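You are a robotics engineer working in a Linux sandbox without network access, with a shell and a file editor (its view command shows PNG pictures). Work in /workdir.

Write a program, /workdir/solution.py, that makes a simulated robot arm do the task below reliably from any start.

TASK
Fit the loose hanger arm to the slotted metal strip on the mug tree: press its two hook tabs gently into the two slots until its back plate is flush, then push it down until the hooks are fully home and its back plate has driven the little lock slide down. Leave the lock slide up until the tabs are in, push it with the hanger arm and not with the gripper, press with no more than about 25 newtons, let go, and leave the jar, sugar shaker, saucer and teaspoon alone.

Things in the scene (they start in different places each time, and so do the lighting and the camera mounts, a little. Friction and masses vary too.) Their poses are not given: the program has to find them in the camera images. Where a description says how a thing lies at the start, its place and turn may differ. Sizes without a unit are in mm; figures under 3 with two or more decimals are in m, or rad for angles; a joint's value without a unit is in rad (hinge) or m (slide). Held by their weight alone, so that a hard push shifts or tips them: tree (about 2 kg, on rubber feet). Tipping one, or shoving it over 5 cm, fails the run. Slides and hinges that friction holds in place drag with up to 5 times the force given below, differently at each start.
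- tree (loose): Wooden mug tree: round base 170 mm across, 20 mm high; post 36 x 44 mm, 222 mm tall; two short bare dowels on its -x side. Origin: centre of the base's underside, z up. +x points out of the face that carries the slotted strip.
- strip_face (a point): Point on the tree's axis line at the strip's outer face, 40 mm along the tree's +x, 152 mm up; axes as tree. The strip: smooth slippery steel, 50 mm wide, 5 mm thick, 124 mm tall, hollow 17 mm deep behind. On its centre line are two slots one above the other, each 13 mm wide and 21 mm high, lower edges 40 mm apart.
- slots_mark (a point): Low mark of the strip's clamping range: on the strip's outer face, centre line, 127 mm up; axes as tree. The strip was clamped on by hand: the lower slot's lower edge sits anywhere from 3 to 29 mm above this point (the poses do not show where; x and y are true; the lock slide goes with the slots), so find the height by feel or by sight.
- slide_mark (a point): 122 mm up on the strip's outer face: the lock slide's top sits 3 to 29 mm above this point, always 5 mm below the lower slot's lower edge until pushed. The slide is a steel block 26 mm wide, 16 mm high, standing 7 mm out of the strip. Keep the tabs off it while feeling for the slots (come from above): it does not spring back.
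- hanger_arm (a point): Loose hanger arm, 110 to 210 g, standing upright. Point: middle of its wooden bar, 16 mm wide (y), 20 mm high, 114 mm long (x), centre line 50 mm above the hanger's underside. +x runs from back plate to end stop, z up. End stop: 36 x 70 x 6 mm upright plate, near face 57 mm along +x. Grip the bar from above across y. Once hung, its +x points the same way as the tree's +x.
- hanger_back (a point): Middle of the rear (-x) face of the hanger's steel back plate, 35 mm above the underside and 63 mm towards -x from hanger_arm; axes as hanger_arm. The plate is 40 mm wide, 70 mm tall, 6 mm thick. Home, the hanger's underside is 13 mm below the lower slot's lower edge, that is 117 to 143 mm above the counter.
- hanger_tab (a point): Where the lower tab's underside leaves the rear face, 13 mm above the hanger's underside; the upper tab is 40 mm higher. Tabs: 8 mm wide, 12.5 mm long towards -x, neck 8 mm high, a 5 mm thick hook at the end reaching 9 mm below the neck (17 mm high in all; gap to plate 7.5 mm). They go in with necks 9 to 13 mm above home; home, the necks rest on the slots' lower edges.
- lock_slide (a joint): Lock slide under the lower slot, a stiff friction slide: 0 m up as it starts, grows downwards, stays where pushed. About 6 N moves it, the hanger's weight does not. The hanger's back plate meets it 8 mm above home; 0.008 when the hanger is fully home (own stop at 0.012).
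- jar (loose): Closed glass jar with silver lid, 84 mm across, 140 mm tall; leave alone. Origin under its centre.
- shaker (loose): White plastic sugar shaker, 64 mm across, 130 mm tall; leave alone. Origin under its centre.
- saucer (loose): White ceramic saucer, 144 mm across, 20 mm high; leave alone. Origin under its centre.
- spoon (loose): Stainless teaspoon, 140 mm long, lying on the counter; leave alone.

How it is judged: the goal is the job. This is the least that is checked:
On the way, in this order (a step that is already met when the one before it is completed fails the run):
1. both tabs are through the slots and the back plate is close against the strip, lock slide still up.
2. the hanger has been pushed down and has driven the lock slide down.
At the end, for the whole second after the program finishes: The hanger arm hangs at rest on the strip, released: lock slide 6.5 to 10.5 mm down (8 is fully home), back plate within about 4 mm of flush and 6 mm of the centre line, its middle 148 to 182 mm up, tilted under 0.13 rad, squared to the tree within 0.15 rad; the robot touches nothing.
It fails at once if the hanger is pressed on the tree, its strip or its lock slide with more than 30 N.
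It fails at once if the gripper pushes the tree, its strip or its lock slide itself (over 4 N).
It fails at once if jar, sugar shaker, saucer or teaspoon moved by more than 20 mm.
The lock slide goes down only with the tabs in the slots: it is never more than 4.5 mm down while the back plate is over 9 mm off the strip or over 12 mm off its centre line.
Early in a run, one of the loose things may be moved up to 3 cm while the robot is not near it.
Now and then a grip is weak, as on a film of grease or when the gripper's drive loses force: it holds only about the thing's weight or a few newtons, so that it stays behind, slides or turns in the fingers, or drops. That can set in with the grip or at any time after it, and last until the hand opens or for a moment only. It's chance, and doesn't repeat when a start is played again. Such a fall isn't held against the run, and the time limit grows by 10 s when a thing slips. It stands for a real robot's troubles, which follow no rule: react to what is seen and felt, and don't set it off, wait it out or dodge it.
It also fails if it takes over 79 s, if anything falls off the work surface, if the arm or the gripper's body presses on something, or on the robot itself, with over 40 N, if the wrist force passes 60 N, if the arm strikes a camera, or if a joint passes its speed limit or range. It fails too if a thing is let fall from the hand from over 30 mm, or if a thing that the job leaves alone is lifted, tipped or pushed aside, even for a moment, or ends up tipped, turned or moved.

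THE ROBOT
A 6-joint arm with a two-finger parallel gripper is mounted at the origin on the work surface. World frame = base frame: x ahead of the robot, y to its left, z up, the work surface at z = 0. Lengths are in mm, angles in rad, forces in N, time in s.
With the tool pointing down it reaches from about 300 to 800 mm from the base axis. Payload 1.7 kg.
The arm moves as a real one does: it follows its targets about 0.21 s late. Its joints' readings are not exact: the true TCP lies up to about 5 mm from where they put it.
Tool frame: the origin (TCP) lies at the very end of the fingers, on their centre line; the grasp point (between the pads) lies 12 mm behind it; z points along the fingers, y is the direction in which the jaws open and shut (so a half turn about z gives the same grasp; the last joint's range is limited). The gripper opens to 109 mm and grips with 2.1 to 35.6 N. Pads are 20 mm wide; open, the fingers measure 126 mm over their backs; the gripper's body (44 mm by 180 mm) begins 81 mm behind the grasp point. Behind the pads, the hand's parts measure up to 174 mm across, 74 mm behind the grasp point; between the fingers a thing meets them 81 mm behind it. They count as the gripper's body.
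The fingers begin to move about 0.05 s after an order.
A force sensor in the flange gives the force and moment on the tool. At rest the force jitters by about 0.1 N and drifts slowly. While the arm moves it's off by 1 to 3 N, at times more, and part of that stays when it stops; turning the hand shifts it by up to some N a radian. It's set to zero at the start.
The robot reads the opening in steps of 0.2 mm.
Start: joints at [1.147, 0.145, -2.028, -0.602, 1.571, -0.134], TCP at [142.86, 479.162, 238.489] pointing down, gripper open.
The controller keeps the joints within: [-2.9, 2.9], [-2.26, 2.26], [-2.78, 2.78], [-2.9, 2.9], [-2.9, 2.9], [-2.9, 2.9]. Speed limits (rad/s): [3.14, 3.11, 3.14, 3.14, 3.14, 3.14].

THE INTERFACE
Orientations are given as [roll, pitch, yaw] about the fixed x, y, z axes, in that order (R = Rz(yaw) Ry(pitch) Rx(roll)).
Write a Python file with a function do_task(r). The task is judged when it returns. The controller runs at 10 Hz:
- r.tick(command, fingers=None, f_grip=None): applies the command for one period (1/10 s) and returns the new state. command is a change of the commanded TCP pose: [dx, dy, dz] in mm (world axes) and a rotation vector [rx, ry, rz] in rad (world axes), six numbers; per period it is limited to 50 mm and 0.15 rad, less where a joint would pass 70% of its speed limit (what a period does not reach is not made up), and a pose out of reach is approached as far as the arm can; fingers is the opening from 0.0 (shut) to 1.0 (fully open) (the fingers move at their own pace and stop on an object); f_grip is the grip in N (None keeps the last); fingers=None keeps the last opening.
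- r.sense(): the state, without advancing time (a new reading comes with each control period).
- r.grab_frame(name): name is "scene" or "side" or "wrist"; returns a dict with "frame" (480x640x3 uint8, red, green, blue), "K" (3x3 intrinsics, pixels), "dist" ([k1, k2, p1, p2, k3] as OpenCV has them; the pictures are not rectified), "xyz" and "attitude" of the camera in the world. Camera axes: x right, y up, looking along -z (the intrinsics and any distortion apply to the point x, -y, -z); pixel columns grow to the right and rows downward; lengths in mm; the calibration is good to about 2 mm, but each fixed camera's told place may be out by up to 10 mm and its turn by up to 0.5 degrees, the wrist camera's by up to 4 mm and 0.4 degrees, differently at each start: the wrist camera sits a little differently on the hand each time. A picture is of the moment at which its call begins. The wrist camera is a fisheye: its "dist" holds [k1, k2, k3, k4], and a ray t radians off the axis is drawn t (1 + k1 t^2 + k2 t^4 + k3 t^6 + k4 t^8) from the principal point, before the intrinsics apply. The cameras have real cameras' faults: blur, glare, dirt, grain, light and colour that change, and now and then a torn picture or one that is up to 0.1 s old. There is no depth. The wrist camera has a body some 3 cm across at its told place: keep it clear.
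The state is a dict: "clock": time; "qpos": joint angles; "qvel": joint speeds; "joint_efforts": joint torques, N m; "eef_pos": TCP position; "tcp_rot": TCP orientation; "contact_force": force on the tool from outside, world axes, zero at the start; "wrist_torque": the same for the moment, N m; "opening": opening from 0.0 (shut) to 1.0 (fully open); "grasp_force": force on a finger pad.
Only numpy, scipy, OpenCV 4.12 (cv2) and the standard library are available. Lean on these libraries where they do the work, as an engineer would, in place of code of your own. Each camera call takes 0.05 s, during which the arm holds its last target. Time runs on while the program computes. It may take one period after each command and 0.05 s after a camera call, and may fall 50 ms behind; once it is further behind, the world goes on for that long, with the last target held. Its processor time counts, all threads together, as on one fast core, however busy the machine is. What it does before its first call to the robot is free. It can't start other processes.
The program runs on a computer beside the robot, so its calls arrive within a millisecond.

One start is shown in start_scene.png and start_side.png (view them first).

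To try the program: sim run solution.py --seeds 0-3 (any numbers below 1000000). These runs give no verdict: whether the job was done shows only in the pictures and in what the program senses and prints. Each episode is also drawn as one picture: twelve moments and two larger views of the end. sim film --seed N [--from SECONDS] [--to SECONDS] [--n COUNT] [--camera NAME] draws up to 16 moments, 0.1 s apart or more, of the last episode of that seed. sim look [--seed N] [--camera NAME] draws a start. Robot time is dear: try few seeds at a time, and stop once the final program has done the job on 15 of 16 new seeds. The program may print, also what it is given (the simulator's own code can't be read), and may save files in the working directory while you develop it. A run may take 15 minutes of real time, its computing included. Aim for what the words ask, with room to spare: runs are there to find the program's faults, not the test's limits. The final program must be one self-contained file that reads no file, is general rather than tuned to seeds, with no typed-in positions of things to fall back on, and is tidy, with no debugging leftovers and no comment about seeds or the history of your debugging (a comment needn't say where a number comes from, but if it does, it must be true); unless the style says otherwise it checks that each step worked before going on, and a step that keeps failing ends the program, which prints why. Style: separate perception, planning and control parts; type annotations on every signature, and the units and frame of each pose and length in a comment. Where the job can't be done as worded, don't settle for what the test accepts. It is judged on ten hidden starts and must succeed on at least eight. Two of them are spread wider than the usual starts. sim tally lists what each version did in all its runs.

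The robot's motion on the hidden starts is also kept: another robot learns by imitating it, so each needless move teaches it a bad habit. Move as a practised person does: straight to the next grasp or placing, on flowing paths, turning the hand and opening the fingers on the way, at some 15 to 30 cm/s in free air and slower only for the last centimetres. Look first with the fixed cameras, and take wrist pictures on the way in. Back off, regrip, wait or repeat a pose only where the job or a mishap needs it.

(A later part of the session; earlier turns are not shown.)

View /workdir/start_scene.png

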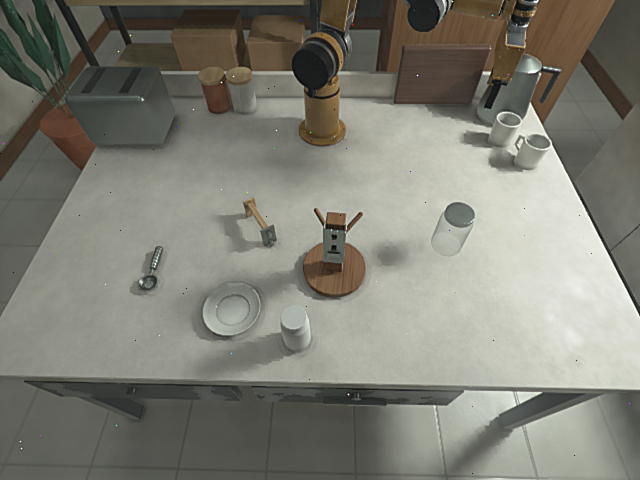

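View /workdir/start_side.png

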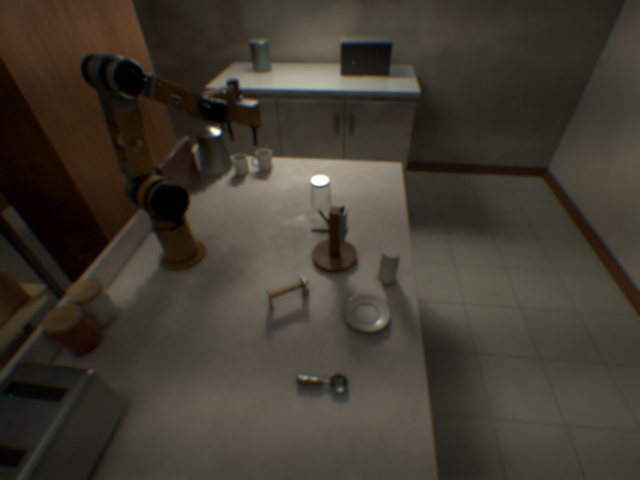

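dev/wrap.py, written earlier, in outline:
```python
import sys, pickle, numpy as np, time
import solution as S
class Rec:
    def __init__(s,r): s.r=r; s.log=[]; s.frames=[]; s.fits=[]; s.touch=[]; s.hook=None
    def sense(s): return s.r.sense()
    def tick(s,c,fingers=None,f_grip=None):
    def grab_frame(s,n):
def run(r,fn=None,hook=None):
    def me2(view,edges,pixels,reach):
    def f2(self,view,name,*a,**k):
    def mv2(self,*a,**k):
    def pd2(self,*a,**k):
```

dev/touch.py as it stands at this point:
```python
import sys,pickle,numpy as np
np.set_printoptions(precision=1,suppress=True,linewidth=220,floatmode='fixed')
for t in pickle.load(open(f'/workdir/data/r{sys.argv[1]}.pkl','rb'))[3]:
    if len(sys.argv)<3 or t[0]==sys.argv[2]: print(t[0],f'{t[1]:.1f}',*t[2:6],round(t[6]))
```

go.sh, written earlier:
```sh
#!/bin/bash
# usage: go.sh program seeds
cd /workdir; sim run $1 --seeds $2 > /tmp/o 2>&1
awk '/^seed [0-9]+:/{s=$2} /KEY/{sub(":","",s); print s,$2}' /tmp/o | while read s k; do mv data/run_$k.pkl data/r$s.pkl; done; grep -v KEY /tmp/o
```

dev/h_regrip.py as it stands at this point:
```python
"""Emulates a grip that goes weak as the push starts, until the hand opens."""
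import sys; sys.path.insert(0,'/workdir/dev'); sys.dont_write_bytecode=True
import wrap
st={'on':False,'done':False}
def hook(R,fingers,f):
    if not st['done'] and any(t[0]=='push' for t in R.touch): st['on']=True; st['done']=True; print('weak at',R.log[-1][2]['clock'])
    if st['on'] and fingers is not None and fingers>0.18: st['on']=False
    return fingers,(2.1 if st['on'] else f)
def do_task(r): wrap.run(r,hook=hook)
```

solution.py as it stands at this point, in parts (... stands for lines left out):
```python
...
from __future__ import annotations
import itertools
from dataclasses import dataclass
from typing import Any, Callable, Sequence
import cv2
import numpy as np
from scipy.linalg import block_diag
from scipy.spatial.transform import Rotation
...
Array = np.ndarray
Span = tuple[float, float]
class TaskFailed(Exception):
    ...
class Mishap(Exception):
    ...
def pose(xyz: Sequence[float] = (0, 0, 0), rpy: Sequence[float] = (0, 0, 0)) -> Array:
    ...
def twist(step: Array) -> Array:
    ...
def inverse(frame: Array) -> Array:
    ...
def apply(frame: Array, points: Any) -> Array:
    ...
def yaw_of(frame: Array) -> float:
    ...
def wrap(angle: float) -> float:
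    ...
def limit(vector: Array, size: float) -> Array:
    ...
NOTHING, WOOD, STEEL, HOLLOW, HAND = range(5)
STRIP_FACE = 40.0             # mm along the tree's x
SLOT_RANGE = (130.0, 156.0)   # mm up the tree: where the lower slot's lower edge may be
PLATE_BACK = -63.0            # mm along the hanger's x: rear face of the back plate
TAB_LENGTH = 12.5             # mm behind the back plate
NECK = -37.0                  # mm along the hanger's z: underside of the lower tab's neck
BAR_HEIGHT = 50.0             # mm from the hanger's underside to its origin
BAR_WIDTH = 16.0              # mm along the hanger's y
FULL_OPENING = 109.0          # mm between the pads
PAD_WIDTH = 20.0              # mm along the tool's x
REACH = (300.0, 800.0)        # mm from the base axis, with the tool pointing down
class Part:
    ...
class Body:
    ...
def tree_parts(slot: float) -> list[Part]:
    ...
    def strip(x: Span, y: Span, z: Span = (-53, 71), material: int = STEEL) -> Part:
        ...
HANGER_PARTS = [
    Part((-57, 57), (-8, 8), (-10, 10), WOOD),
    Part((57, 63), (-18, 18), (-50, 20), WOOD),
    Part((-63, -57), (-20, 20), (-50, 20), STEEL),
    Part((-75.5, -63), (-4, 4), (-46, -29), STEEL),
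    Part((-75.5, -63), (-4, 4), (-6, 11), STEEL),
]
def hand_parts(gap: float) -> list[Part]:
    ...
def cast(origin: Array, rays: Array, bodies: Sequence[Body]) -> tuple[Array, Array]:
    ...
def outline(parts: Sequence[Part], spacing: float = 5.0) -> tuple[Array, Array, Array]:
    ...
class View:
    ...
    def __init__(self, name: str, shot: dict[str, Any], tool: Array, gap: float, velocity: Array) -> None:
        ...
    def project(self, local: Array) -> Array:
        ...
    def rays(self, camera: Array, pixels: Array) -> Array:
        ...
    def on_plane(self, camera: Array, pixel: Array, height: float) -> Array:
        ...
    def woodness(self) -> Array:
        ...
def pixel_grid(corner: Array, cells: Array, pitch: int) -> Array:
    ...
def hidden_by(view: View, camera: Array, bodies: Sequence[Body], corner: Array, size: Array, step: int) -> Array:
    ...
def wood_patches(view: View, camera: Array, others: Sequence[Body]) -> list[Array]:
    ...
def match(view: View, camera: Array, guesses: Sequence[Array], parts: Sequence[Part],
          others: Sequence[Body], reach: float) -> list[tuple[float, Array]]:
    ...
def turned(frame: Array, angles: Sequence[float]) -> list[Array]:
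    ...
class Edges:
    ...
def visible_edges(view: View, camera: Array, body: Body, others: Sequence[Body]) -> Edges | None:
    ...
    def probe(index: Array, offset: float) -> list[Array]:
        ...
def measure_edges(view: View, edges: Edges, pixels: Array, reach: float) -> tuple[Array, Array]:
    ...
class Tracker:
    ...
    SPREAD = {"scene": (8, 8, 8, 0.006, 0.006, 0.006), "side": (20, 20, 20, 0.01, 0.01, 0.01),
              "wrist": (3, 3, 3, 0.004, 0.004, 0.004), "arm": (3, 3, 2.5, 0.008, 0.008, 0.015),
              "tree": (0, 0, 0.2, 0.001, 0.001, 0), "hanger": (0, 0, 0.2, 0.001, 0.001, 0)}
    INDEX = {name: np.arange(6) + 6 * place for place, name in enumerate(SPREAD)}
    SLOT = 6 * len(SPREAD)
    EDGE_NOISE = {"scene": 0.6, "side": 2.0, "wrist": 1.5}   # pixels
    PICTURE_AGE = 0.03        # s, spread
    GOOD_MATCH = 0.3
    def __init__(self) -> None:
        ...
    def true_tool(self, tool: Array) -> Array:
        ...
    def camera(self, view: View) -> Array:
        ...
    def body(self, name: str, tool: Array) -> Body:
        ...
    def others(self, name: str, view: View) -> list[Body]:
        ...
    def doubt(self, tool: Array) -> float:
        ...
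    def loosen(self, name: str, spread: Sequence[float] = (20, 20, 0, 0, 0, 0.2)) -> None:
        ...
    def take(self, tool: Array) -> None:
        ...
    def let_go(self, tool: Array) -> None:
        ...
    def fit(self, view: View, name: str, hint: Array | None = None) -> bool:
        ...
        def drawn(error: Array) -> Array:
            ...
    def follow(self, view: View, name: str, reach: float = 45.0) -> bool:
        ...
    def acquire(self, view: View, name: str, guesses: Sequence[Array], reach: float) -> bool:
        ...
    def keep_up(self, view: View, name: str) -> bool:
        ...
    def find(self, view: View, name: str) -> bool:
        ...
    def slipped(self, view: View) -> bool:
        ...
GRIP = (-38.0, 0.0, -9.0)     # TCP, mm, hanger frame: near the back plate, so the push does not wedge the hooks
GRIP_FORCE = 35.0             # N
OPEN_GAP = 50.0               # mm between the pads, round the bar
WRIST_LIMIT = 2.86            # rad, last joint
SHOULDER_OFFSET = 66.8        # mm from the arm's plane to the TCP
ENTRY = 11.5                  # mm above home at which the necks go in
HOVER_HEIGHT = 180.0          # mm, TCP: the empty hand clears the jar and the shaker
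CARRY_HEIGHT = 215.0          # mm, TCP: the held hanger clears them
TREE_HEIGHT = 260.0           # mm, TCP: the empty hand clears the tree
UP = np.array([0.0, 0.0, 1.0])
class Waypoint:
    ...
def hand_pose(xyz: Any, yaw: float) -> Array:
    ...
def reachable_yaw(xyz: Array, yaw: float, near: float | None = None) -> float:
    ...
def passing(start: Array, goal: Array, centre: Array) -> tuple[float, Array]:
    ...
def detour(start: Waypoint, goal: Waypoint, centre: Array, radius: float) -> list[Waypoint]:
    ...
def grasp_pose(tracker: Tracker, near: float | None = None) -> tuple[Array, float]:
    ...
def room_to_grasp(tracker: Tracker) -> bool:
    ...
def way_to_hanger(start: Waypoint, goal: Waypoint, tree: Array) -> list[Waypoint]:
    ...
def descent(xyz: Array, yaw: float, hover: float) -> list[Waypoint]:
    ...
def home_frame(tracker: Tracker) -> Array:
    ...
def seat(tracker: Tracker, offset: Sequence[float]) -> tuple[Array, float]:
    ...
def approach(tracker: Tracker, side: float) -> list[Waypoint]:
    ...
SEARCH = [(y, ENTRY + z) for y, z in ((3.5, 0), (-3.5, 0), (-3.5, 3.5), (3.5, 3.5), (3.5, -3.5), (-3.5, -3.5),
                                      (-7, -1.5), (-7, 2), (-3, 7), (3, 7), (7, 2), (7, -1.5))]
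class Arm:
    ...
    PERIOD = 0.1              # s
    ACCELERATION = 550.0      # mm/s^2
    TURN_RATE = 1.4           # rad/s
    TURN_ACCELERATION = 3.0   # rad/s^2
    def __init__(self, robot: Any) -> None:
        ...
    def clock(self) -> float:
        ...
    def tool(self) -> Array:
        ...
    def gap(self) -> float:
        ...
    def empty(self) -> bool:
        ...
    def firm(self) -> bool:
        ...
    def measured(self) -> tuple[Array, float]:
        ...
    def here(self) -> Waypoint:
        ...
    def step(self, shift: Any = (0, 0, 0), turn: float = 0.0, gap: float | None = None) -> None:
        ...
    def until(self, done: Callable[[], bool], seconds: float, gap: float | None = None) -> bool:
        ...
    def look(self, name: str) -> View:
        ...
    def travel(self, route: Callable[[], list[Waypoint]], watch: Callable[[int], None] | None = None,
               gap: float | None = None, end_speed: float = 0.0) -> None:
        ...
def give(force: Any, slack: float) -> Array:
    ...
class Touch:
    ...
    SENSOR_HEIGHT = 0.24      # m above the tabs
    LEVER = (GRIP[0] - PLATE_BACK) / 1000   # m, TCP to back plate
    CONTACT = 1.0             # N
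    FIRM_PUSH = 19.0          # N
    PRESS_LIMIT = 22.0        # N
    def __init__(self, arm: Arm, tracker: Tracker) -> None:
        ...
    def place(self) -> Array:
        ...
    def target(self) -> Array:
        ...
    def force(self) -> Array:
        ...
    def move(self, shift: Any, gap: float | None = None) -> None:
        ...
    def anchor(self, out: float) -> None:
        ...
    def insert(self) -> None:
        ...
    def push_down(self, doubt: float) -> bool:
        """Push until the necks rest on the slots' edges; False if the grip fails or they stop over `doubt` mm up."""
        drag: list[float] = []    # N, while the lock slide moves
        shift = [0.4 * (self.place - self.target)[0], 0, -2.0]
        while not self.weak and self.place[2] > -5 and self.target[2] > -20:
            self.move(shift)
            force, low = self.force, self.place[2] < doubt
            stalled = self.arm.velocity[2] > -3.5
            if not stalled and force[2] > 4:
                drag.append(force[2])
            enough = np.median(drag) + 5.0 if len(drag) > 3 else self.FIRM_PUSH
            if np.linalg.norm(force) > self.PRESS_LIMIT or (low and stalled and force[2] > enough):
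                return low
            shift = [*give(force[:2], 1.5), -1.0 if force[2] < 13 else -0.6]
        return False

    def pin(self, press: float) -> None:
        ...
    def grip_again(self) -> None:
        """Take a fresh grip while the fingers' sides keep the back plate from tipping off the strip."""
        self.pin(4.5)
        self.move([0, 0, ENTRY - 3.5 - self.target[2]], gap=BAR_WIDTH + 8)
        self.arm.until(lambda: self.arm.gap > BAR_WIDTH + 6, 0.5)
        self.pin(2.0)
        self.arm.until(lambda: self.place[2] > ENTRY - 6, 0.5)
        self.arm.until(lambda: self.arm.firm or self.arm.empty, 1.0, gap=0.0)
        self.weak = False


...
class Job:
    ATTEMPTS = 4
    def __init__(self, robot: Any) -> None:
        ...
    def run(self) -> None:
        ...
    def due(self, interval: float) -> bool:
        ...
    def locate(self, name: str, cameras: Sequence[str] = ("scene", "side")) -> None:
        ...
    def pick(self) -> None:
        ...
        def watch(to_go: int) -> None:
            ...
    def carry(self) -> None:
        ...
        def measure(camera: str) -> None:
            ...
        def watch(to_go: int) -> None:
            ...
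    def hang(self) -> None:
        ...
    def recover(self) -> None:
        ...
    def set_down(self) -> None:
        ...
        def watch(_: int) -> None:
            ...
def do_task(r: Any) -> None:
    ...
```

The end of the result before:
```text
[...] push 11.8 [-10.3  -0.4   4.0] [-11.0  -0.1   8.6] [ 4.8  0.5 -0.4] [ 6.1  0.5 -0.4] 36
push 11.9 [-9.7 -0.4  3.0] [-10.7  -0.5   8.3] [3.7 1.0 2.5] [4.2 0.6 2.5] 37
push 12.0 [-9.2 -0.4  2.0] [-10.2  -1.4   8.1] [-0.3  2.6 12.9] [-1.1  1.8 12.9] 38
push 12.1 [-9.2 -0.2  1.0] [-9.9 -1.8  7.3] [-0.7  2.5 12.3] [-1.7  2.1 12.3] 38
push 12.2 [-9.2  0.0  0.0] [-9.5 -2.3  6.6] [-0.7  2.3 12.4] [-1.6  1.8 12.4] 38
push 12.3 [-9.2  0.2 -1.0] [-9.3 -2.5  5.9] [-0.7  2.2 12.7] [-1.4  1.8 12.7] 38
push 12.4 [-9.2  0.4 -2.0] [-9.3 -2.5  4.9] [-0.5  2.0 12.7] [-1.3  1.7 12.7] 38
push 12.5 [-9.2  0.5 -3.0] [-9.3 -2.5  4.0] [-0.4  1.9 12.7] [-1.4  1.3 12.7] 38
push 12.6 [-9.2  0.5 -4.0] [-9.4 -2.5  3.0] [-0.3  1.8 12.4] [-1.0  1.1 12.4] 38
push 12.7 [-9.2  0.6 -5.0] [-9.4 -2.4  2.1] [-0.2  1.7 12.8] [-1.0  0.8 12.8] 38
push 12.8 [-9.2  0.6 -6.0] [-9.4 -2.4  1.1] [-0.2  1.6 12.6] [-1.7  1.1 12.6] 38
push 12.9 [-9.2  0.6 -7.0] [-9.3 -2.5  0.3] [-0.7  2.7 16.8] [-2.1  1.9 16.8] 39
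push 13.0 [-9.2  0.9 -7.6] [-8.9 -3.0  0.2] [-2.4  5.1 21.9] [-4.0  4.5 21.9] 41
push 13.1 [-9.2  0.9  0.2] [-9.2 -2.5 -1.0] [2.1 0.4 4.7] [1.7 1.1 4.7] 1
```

```bash
cd /workdir; python3 - <<'E'
s=open('solution.py').read()
s=s.replace("-1.0 if force[2] < 13 else -0.6]","-1.0 if force[2] < 14 and self.place[2] > 4.5 else -0.6]")
s=s.replace("self.pin(4.5)","self.pin(4.0)")
open('solution.py','w').write(s)
E
cat > dev/h_carry.py <<'E'
"""Emulates a grip that goes weak in mid-carry, until the hand opens."""
import sys; sys.path.insert(0,'/workdir/dev'); sys.dont_write_bytecode=True
import wrap
st={'on':False,'done':False,'t':None}
def hook(R,fingers,f):
    s=R.sense()
    if st['t'] is None and s['grasp_force']>30: st['t']=s['clock']
    if not st['done'] and st['t'] and s['clock']>st['t']+1.9: st['on']=True; st['done']=True; print('weak at',s['clock'])
    if st['on'] and fingers is not None and fingers>0.18: st['on']=False
    return fingers,(2.1 if st['on'] else f)
def do_task(r): wrap.run(r,hook=hook)
E
dev/go.sh dev/h_carry.py 2-3
```

```text
seed 2: ran (18.95 s, 0.1 s of it while the program computed)
  peaks (forces smoothed over 0.04 s; joint_speed as a share of its limit): {'wrist_N': 19.62, 'joint_speed': 0.49}
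  printed:
    5.2 s: the grip has gone weak
    weak at 6.95
    insert 12.8-14.6s flush [ 0.   0.  11.5] max |F| on the way [0.1 0.  0.9]
    push ends 16.6s at [0.4 0.6 1.5] F [-5.6 -2.5 19.8] slide met at z 9.9 drag 14.1
    The hanger arm is home.
seed 3: ran (23.43 s, 0.13 s of it while the program computed)
  peaks (forces smoothed over 0.04 s; joint_speed as a share of its limit): {'wrist_N': 17.47, 'joint_speed': 0.45}
  printed:
    weak at 5.8
    5.9 s: the grip has gone weak
    insert 16.9-19.0s flush [ 0.   0.  11.5] max |F| on the way [0.3 0.1 1.4]
    push ends 21.0s at [ 2.8 -1.4 -0.2] F [-5.8  1.6 19.4] slide met at z 8.0 drag 13.0
    The hanger arm is home.
seed 2 drawn, picture: /workdir/pics/film_41_2.png
seed 3 drawn, picture: /workdir/pics/film_41_3.png
2 run
```

```bash
cd /workdir; cat > dev/log.py <<'E'
import pickle,numpy as np,sys
np.set_printoptions(precision=1,suppress=True,linewidth=220,floatmode='fixed')
log=pickle.load(open(f'/workdir/data/r{sys.argv[1]}.pkl','rb'))[0]; a,b=map(float,sys.argv[2:4])
for c,f,st in log:
    if a<st['clock']<b: print(f"{st['clock']:.2f}",np.array(c[:3]),f"{c[5]:.2f}",f if f is None else round(f,2),st['eef_pos'],st['contact_force'],st['wrist_torque']*100,f"gap {st['opening']*109:.1f} g {st['grasp_force']:.1f}")
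E
python3 dev/log.py 2 4.6 8; python3 dev/touch.py 2 push; python3 dev/touch.py 3 push; sim film --seed 3 --from 5.6 --to 12 --n 16 --camera side
```

```text
4.70 [0 0 0] 0.00 0.0 [ 653.6 -159.6   42.4] [0.1 0.1 0.6] [-0.3 -0.3  0.4] gap 46.7 g 0.0
4.80 [0 0 0] 0.00 0.0 [ 654.3 -159.9   42.5] [0.6 0.7 0.1] [-0.5 -0.8  0.2] gap 33.0 g 0.0
4.90 [0 0 0] 0.00 0.0 [ 654.5 -160.0   42.8] [-1.2  0.6  1.0] [-3.7 36.7 -0.4] gap 17.5 g 1.0
5.00 [0 0 0] 0.00 0.0 [ 654.6 -160.0   42.7] [-0.3  1.0  1.9] [ 5.9 16.0  1.3] gap 15.9 g 35.0
5.15 [ 0.0  0.0 12.4] 0.00 None [ 654.6 -160.0   42.6] [0.4 0.3 0.8] [-5.8  0.3  2.5] gap 15.9 g 15.1
5.25 [0.0 0.0 0.0] 0.00 None [ 654.4 -159.9   43.3] [ 0.8  0.8 -1.0] [-0.4 -4.3 -0.6] gap 16.0 g 12.7
5.35 [-0.0 -0.0 -3.0] 0.00 None [ 654.0 -159.8   47.7] [-0.2  1.0 -1.5] [1.2 1.1 1.1] gap 15.9 g 12.6
5.45 [-0.0 -0.0 -3.0] 0.00 None [ 654.7 -160.0   51.2] [ 0.0  0.6 -1.0] [-0.5  1.9  1.5] gap 15.9 g 12.6
5.55 [-0.0 -0.0 -3.0] 0.00 None [ 654.7 -160.0   51.3] [-0.1  0.5 -1.3] [-1.4  0.3  0.9] gap 15.9 g 12.6
5.65 [-0.0 -0.0 -3.0] 0.00 None [ 654.4 -160.0   50.4] [ 0.1  0.8 -0.9] [-2.8 -2.2  0.3] gap 15.9 g 12.6
5.75 [-0.0 -0.0 -0.4] 0.00 None [ 654.1 -159.8   47.0] [ 0.5 -0.1 -0.6] [-2.5 -1.8  0.9] gap 15.9 g 12.6
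5.85 [0 0 0] 0.00 None [ 654.1 -159.8   44.0] [-0.3 -0.1  1.6] [-2.0  3.2  1.3] gap 15.9 g 12.6
5.95 [0 0 0] 0.00 None [ 654.1 -159.8   42.6] [-0.5  0.7  1.3] [-1.5  4.5  1.7] gap 16.0 g 12.6
6.05 [0 0 0] 0.00 None [ 654.2 -159.9   42.3] [-0.9  0.8  1.7] [-2.2 10.7  2.7] gap 16.0 g 12.6
6.15 [0 0 0] 0.00 0.46 [ 654.2 -159.9   42.0] [0.1 1.0 0.4] [-0.6 -0.5  1.0] gap 19.4 g 0.0
6.25 [0 0 0] 0.00 0.46 [ 654.1 -159.8   41.8] [0.3 0.4 0.3] [-0.7  0.1  1.3] gap 33.0 g 0.0
6.35 [0 0 0] 0.00 0.46 [ 654.2 -159.9   41.7] [0.3 1.1 0.3] [-0.3 -0.2  0.7] gap 46.7 g 0.0
6.45 [0.0 0.0 5.5] 0.00 None [ 654.3 -159.9   41.9] [0.2 0.5 0.4] [0.4 0.3 0.5] gap 49.5 g 0.0
6.55 [ 0.0  0.0 11.0] 0.00 None [ 654.3 -159.9   41.9] [ 0.4  0.6 -0.7] [-0.4  0.7  1.0] gap 50.0 g 0.0
6.65 [ 0.0  0.0 16.5] 0.00 None [ 653.7 -159.7   45.9] [-0.1  0.0 -2.0] [-1.1  0.4  1.4] gap 50.0 g 0.0
6.75 [ 0.0  0.0 19.2] 0.00 None [ 653.3 -159.6   57.3] [ 1.6  1.3 -1.1] [-0.0  1.4  0.9] gap 50.0 g 0.0
6.85 [ 0.0  0.0 15.6] 0.00 None [ 654.2 -159.9   74.6] [1.1 0.7 0.3] [-1.1  0.7  1.4] gap 50.0 g 0.0
6.95 [ 0.0  0.0 11.8] 0.00 None [ 655.0 -160.1   92.4] [0.6 0.7 0.2] [-0.9  0.8  1.8] gap 50.0 g 0.0
7.05 [0.0 0.0 7.9] 0.00 None [ 655.3 -160.3  107.8] [ 0.2  1.3 -0.2] [-0.2  1.5  0.3] gap 50.0 g 0.0
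7.15 [0.0 0.0 1.5] 0.00 None [ 655.2 -160.2  119.5] [1.4 0.7 0.8] [-0.3  1.5  0.5] gap 50.0 g 0.0
7.35 [  0.2  -0.0 -12.4] 0.00 0.46 [ 654.6 -160.0  129.0] [-0.2  0.9 -0.2] [-0.1  1.4  1.2] gap 50.0 g 0.0
7.50 [  0.0   0.7 -22.5] -0.00 0.46 [ 655.1 -160.2  126.8] [0.1 0.7 0.2] [-0.5  1.6  1.7] gap 50.0 g 0.0
7.60 [ 0.0  0.1 -9.5] 0.00 0.46 [ 657.2 -160.9  118.1] [1.0 0.0 2.1] [-0.9 -2.4  0.6] gap 50.0 g 0.0
7.75 [  0.0   0.1 -13.5] -0.00 0.46 [ 654.6 -160.0   94.8] [ 0.1  0.5 -1.3] [-0.2  1.3  0.6] gap 50.0 g 0.0
7.85 [ 0.0  0.0 -9.0] -0.00 0.46 [ 654.9 -160.1   85.2] [-0.9 -0.5  0.2] [-1.0 -0.5  1.0] gap 50.0 g 0.0
push 14.7 [-1.4 -0.5  8.3] [-0.3 -0.0 12.0] [ 5.4  0.0 -1.2] [ 5.1 -0.2 -1.2] 35
push 14.8 [-0.8 -0.5  7.3] [-0.4 -0.0 12.0] [ 5.2 -0.1 -0.8] [ 5.2 -0.5 -0.8] 35
push 14.8 [-0.2 -0.5  6.3] [-0.3 -0.0 12.0] [ 4.2 -0.6 -1.3] [ 3.8 -1.0 -1.3] 35
push 14.9 [ 0.3 -0.5  5.3] [-0.1  0.2 11.8] [ 2.6 -0.2  0.4] [ 2.0 -0.6  0.4] 35
push 15.1 [ 0.6 -0.5  4.3] [0.1 0.3 9.9] [ 3.0 -0.6  5.4] [ 2.1 -0.8  5.4] 35
push 15.2 [ 0.9 -0.5  3.3] [0.8 0.6 9.1] [-2.4 -2.9 13.3] [-4.6 -3.2 13.3] 35
push 15.2 [ 0.7 -0.8  2.3] [0.9 0.7 8.3] [-4.7 -3.1 14.0] [-7.4 -3.5 14.0] 35
push 15.3 [ 0.1 -1.1  1.3] [1.2 0.9 7.7] [-5.8 -3.3 14.6] [-8.8 -3.6 14.6] 35
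push 15.4 [-0.5 -1.5  0.7] [1.1 0.9 6.9] [-5.6 -2.8 15.5] [-8.1 -3.2 15.5] 35
push 15.6 [-1.1 -1.7  0.1] [0.9 0.8 6.3] [-4.7 -2.1 15.3] [-7.6 -2.1 15.3] 35
push 15.7 [-1.7 -1.9 -0.5] [0.6 0.7 5.9] [-3.6 -1.6 15.0] [-6.3 -1.5 15.0] 35
push 15.8 [-2.1 -1.9 -1.1] [0.4 0.6 5.5] [-1.9 -0.9 14.3] [-4.5 -1.1 14.3] 35
push 15.8 [-2.2 -1.9 -1.7] [0.3 0.5 5.3] [-0.3 -0.4 13.7] [-2.7 -0.5 13.7] 35
push 15.9 [-2.2 -1.9 -2.7] [0.2 0.5 5.1] [ 0.3 -0.3 13.5] [-1.4 -0.4 13.5] 35
push 16.1 [-2.2 -1.9 -3.7] [0.2 0.4 4.4] [ 0.5 -0.3 13.7] [-1.5 -0.4 13.7] 35
push 16.1 [-2.2 -1.9 -4.3] [0.2 0.4 3.5] [ 0.4 -0.2 13.5] [-1.6 -0.6 13.5] 35
push 16.2 [-2.2 -1.9 -4.9] [0.1 0.4 2.7] [ 0.3 -0.1 13.8] [-1.5 -0.4 13.8] 35
push 16.4 [-2.2 -1.9 -5.5] [0.1 0.4 2.0] [ 0.1 -0.1 14.2] [-1.5 -0.2 14.2] 35
push 16.4 [-2.2 -1.9 -6.1] [0.2 0.5 1.6] [-1.4 -1.0 16.8] [-4.0 -1.4 16.8] 35
push 16.6 [-2.2 -1.9 -6.7] [0.4 0.6 1.5] [-3.0 -2.0 19.8] [-5.6 -2.5 19.8] 35
push 16.6 [-2.2 -1.9  1.5] [-0.3  0.2 -0.1] [ 0.4 -0.0  1.7] [-0.2 -0.6  1.7] 0
push 19.1 [-1.5 -0.4  8.1] [-0.3 -0.0 11.9] [ 5.7  0.1 -1.1] [ 6.5 -0.5 -1.1] 35
push 19.2 [-0.9 -0.4  7.1] [-0.4 -0.1 11.9] [ 5.1  0.0 -0.9] [ 5.6 -0.9 -0.9] 35
push 19.3 [-0.3 -0.4  6.1] [-0.1 -0.2 12.2] [ 3.6  0.5 -0.1] [ 3.9 -0.3 -0.1] 35
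push 19.4 [ 0.1 -0.4  5.1] [ 0.1 -0.3 12.1] [ 0.9 -0.1  1.6] [ 0.2 -1.0  1.6] 35
push 19.5 [ 0.1 -0.4  4.1] [ 0.1 -0.3  9.9] [0.4 0.0 1.1] [ 0.2 -1.0  1.1] 35
push 19.6 [ 0.1 -0.4  3.1] [ 0.6 -0.5  8.0] [-1.2  1.4 10.0] [-1.7  0.6 10.0] 35
push 19.7 [ 0.1 -0.4  2.1] [ 1.4 -0.8  7.9] [-2.0  1.3 13.0] [-3.1  0.7 13.0] 35
push 19.8 [ 0.0 -0.4  1.1] [ 1.8 -1.0  7.7] [-2.1  1.2 12.8] [-2.8  0.3 12.8] 35
push 19.9 [-0.1 -0.4  0.1] [ 2.3 -1.2  7.2] [-2.0  1.2 13.4] [-3.5  0.8 13.4] 35
push 20.0 [-0.2 -0.4 -0.9] [ 2.3 -1.2  6.2] [-1.7  1.1 13.2] [-3.2  0.7 13.2] 35
push 20.1 [-0.2 -0.4 -1.9] [ 2.2 -1.2  5.3] [-1.6  1.0 12.8] [-2.8  0.2 12.8] 35
push 20.2 [-0.3 -0.4 -2.9] [ 2.2 -1.1  4.3] [-1.5  0.9 13.1] [-3.0  0.3 13.1] 35
push 20.3 [-0.3 -0.4 -3.5] [ 2.2 -1.1  3.3] [-1.4  0.9 12.9] [-3.2  0.3 12.9] 35
push 20.4 [-0.3 -0.4 -4.1] [ 2.2 -1.1  2.5] [-1.3  0.8 12.8] [-2.7  0.1 12.8] 35
push 20.5 [-0.3 -0.4 -4.7] [ 2.2 -1.2  1.7] [-1.3  0.9 12.8] [-2.5  0.2 12.8] 35
push 20.6 [-0.3 -0.4 -5.3] [ 2.2 -1.1  1.1] [-1.4  0.8 12.5] [-2.3  0.1 12.5] 35
push 20.7 [-0.3 -0.4 -5.9] [ 2.2 -1.1  0.5] [-1.3  0.8 13.0] [-3.0 -0.0 13.0] 35
push 20.8 [-0.3 -0.4 -6.5] [ 2.3 -1.2  0.1] [-1.9  0.9 14.4] [-3.1 -0.1 14.4] 35
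push 20.9 [-0.3 -0.4 -7.1] [ 2.6 -1.3 -0.1] [-2.3  1.2 16.3] [-3.5  0.3 16.3] 35
push 21.0 [-0.5 -0.4 -7.7] [ 2.8 -1.4 -0.2] [-3.8  2.0 19.4] [-5.8  1.6 19.4] 35
push 21.1 [-0.5 -0.4 -0.2] [ 2.0 -1.1 -1.7] [0.6 0.0 3.1] [-0.1 -0.3  3.1] 0
picture: /workdir/pics/part_2_3.png
```

View /workdir/pics/part_2_3.png

```bash
cd /workdir; python3 dev/log.py 3 5.5 11.5
```

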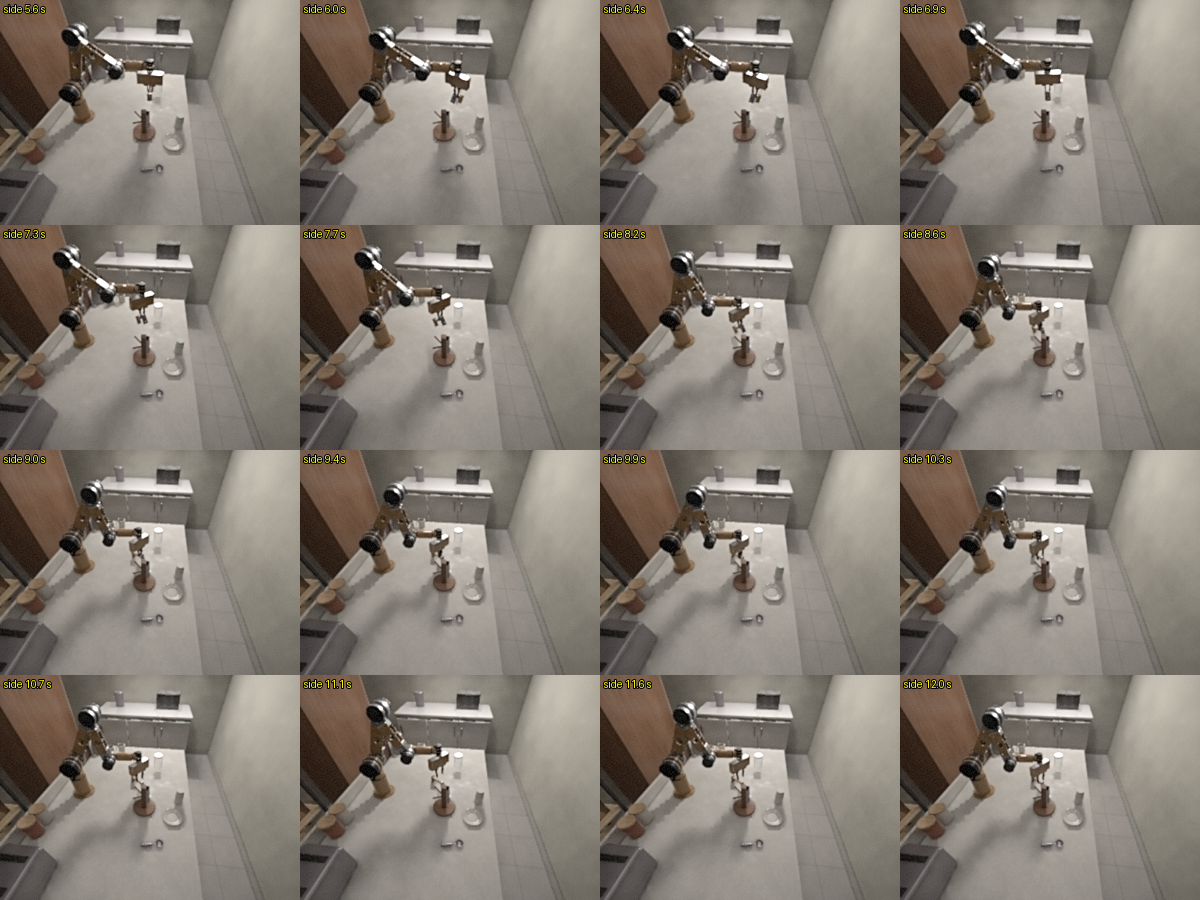

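```text
5.60 [12.8 -5.2  0.2] -0.14 None [543.7  78.6 216.4] [-0.5  0.3 -1.8] [-6.3  1.0  0.0] gap 15.9 g 34.9
5.70 [12.8 -5.2  0.2] -0.13 None [556.5  73.4 216.6] [-1.5  1.8 -0.6] [-5.4  1.5  0.2] gap 15.9 g 34.9
5.80 [12.6 -5.2  0.2] -0.12 None [569.3  68.2 216.9] [-0.9 -0.2 -2.7] [-6.1  2.1 -0.5] gap 15.9 g 34.9
5.90 [11.7 -4.8  0.2] -0.10 None [582.1  63.0 217.2] [-2.3  1.1 -1.8] [3.3 3.0 0.8] gap 16.0 g 2.1
6.00 [-5.1  2.1 -0.1] 0.03 None [594.1  57.9 217.1] [-1.4 -1.0 -2.9] [-19.7   1.9  -1.2] gap 16.0 g 3.5
6.10 [-10.2   4.2  -0.2] 0.06 None [600.3  55.1 216.3] [ 1.0 -1.0 -1.8] [-6.8 -8.0 -0.7] gap 16.0 g 3.0
6.20 [-11.6   4.8  -0.2] 0.09 None [599.5  55.0 215.9] [ 0.7 -1.0 -1.2] [ -4.2 -10.4  -2.7] gap 16.0 g 3.0
6.30 [-11.2   4.6  -0.2] 0.12 None [591.1  56.7 214.2] [-0.0 -0.3 -2.0] [-6.0  0.1 -0.9] gap 16.0 g 3.0
6.40 [-11.0   4.5  -0.2] 0.14 None [581.3  60.7 214.5] [ 1.4  0.9 -3.4] [-4.7 -0.5 -1.5] gap 16.0 g 3.0
6.50 [-11.0   4.5  -0.2] 0.14 None [570.8  65.3 215.0] [-0.1 -0.4 -1.3] [-2.9 -0.7 -0.5] gap 16.0 g 3.0
6.60 [-11.0   4.5  -0.2] 0.14 None [559.9  69.8 215.0] [ 0.7 -0.3  0.3] [-3.8 -0.7 -0.7] gap 16.0 g 3.0
6.70 [-11.0   4.5  -0.2] 0.14 None [549.0  74.4 214.8] [-0.1  1.4 -2.4] [-4.0 -0.7  0.0] gap 16.0 g 3.0
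6.80 [-11.0   4.5  -0.2] 0.14 None [538.0  78.9 214.7] [ 0.6 -0.2 -2.9] [-3.4  0.1  0.1] gap 16.0 g 3.0
6.90 [-11.0   4.5  -0.2] 0.13 None [527.0  83.5 214.6] [ 0.2  0.0 -3.1] [-4.1 -1.2  0.2] gap 16.0 g 3.0
7.00 [-10.8   4.4  -0.2] 0.12 None [516.0  88.1 214.5] [ 0.8 -0.1 -2.0] [-2.9 -0.6  0.4] gap 16.0 g 3.0
7.10 [-10.0   4.1  -0.2] 0.10 None [505.1  92.6 214.4] [ 0.9  0.7 -2.4] [-4.5 -0.7  0.6] gap 16.0 g 3.0
7.20 [-8.2  3.4 -0.1] 0.08 None [494.5  97.0 214.3] [-0.6 -0.5 -2.3] [-2.0 -0.4  0.0] gap 16.0 g 3.0
7.30 [-6.2  2.5 -5.2] 0.05 None [485.0 100.9 214.2] [-0.7 -0.2 -2.6] [-2.9  0.9  1.4] gap 16.0 g 3.0
7.40 [ -3.9   1.6 -10.1] 0.02 None [477.3 104.3 212.9] [-1.3  0.1 -2.2] [-1.4  0.5  0.6] gap 16.0 g 3.0
7.50 [ -1.4   0.6 -14.9] 0.01 None [471.4 106.9 208.1] [ 0.1 -0.1 -1.8] [-3.0  2.9  0.2] gap 16.0 g 3.0
7.60 [ -0.8   0.3 -16.0] 0.01 None [468.2 108.6 200.9] [-1.5 -0.2 -0.4] [-0.9  0.7  0.6] gap 16.0 g 3.0
7.70 [ -0.8   0.3 -16.0] 0.01 None [466.2 109.5 188.0] [-1.4 -0.8 -1.5] [-1.5  0.4  0.4] gap 16.0 g 3.0
7.80 [ -0.8   0.3 -16.0] 0.01 None [464.8 110.0 172.4] [-2.0 -2.3 -0.9] [-2.2 -0.5  1.1] gap 16.0 g 3.0
7.90 [ -0.8   0.3 -16.0] 0.01 None [463.9 110.4 156.5] [-2.4 -0.7  0.3] [-2.4 -0.5  1.0] gap 16.0 g 3.0
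8.00 [ -0.8   0.3 -16.0] 0.01 None [463.1 110.7 140.5] [-2.0 -0.2 -1.3] [-2.4 -0.4  1.3] gap 16.0 g 3.0
8.10 [ -0.7   0.3 -14.2] 0.01 None [462.4 111.0 124.6] [-0.9 -0.1 -1.3] [-1.5 -0.4  0.7] gap 16.0 g 3.0
8.20 [ -0.5   0.2 -10.4] 0.00 None [461.5 111.3 109.1] [-2.5 -0.8 -2.0] [-2.5 -1.1  0.5] gap 16.0 g 3.0
8.30 [-0.2  0.1 -4.9] 0.00 None [460.5 111.5  95.3] [-2.2  0.4 -0.3] [-2.4 -0.9  0.9] gap 16.0 g 3.0
8.40 [ 0.0 -0.0  0.3] 0.00 None [460.0 111.7  85.5] [-1.4 -1.6  0.0] [-2.8 -2.4  1.1] gap 16.0 g 2.1
8.50 [-0.0 -0.0 -3.0] 0.00 None [459.6 112.0  80.2] [-1.1 -0.3 -0.6] [-2.8  0.6  1.2] gap 16.0 g 2.1
8.60 [-0.0 -0.0 -3.0] 0.00 None [460.0 112.7  78.1] [-0.8  0.0 -0.3] [-3.3  0.2  1.5] gap 16.0 g 2.1
8.70 [-0.0 -0.0 -3.0] 0.00 None [460.1 113.3  75.4] [-1.1 -0.0 -0.3] [-1.9 -0.6  1.4] gap 16.0 g 2.1
8.80 [-0.0 -0.0 -3.0] 0.00 None [459.8 113.6  71.9] [-1.4  0.0 -0.4] [-1.6  0.1 -0.0] gap 16.0 g 2.1
8.90 [-0.0 -0.0 -3.0] 0.00 None [459.5 113.7  68.4] [-0.9 -0.5 -0.9] [-1.5  0.2  0.8] gap 16.0 g 2.1
9.00 [-0.0 -0.0 -3.0] 0.00 None [459.4 113.8  65.2] [-0.3 -0.6 -0.7] [-1.7 -0.3  0.8] gap 16.0 g 2.1
9.10 [-0.0 -0.0 -3.0] 0.00 None [459.4 113.8  62.1] [-0.4  0.2 -0.7] [-1.1  0.3  0.7] gap 16.0 g 2.1
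9.20 [-0.0 -0.0 -3.0] 0.00 None [459.4 113.8  59.0] [-1.2 -0.2 -0.7] [-1.3 -0.0  1.0] gap 16.0 g 2.1
9.30 [-0.0 -0.0 -3.0] 0.00 None [459.4 113.8  56.0] [-1.4 -0.3 -0.1] [-1.6  1.1  0.9] gap 16.0 g 2.1
9.40 [-0.0 -0.0 -3.0] 0.00 None [459.4 113.8  53.0] [-1.4 -0.4 -0.5] [-1.9  0.3  0.7] gap 16.0 g 2.1
9.50 [-0.0 -0.0 -3.0] 0.00 None [459.4 113.8  50.0] [-0.7 -0.9  0.2] [-1.2 -0.2  0.3] gap 16.0 g 2.1
9.60 [-0.0 -0.0 -2.0] 0.00 None [459.7 113.8  47.4] [-2.4 -0.6  4.7] [-11.6  21.9   1.3] gap 16.0 g 2.1
9.70 [0 0 0] 0.00 None [459.8 113.8  45.0] [-1.9 -0.8  4.3] [-12.6   7.6   1.8] gap 16.0 g 2.1
9.80 [0 0 0] 0.00 None [459.7 113.9  43.2] [-0.6  0.7  4.2] [ 12.3 -11.6   2.1] gap 16.0 g 2.1
9.90 [0 0 0] 0.00 None [459.6 113.9  42.6] [-0.6  0.7  4.3] [ 15.8 -11.2   2.1] gap 16.0 g 2.1
10.00 [0 0 0] 0.00 0.46 [459.6 113.8  42.4] [-1.1  0.0  0.3] [ 0.1 -0.9  1.0] gap 19.2 g 0.0
10.10 [0 0 0] 0.00 0.46 [459.3 113.8  41.9] [-0.8  0.3 -0.1] [0.4 0.9 1.3] gap 32.9 g 0.0
10.20 [0 0 0] 0.00 0.46 [459.2 113.8  41.8] [-1.3 -0.1  0.1] [0.2 1.7 0.3] gap 46.7 g 0.0
10.30 [0.0 0.0 5.5] 0.00 None [459.2 113.8  41.8] [-1.3 -0.0  0.0] [0.3 1.0 1.2] gap 49.5 g 0.0
10.40 [ 0.0  0.0 11.0] 0.00 None [459.3 113.8  42.4] [-1.2  0.5 -0.8] [-0.0  0.2  0.4] gap 50.0 g 0.0
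10.50 [ 0.0  0.0 16.5] 0.00 None [458.1 113.7  47.0] [-2.4  0.0 -0.3] [-0.9  1.4  0.8] gap 50.0 g 0.0
10.60 [ 0.0  0.0 19.2] 0.00 None [457.7 113.6  58.0] [-1.2 -0.5 -1.2] [-0.5  0.1  1.2] gap 50.0 g 0.0
10.70 [ 0.0  0.0 15.6] 0.00 None [456.3 113.5  72.4] [-1.0 -0.1 -1.5] [-0.8  2.1  0.6] gap 50.0 g 0.0
10.80 [ 0.0  0.0 11.8] 0.00 None [457.0 113.6  89.5] [-2.0  0.5 -0.7] [-0.7  1.0  0.5] gap 50.0 g 0.0
10.90 [0.0 0.0 7.8] 0.00 None [457.6 113.6 105.0] [-1.9 -0.5 -0.8] [-0.6  1.5  0.3] gap 50.0 g 0.0
11.00 [0.0 0.0 1.5] 0.00 None [457.7 113.7 116.9] [-0.3 -0.4 -0.7] [-0.9  1.1  0.7] gap 50.0 g 0.0
11.23 [  0.9  -0.4 -12.3] 0.01 0.46 [458.3 113.7 128.2] [-1.7 -0.2 -0.1] [-1.4  2.6  1.1] gap 50.0 g 0.0
11.38 [  1.8  -0.7 -22.4] -0.00 0.46 [460.2 113.9 124.8] [-1.5  0.3  0.6] [-1.2  3.8  0.9] gap 50.0 g 0.0
11.48 [ 0.3 -0.1 -9.5] 0.00 0.46 [463.8 114.3 116.2] [-2.4  0.4 -0.1] [-0.1  0.5  1.0] gap 50.0 g 0.0
```

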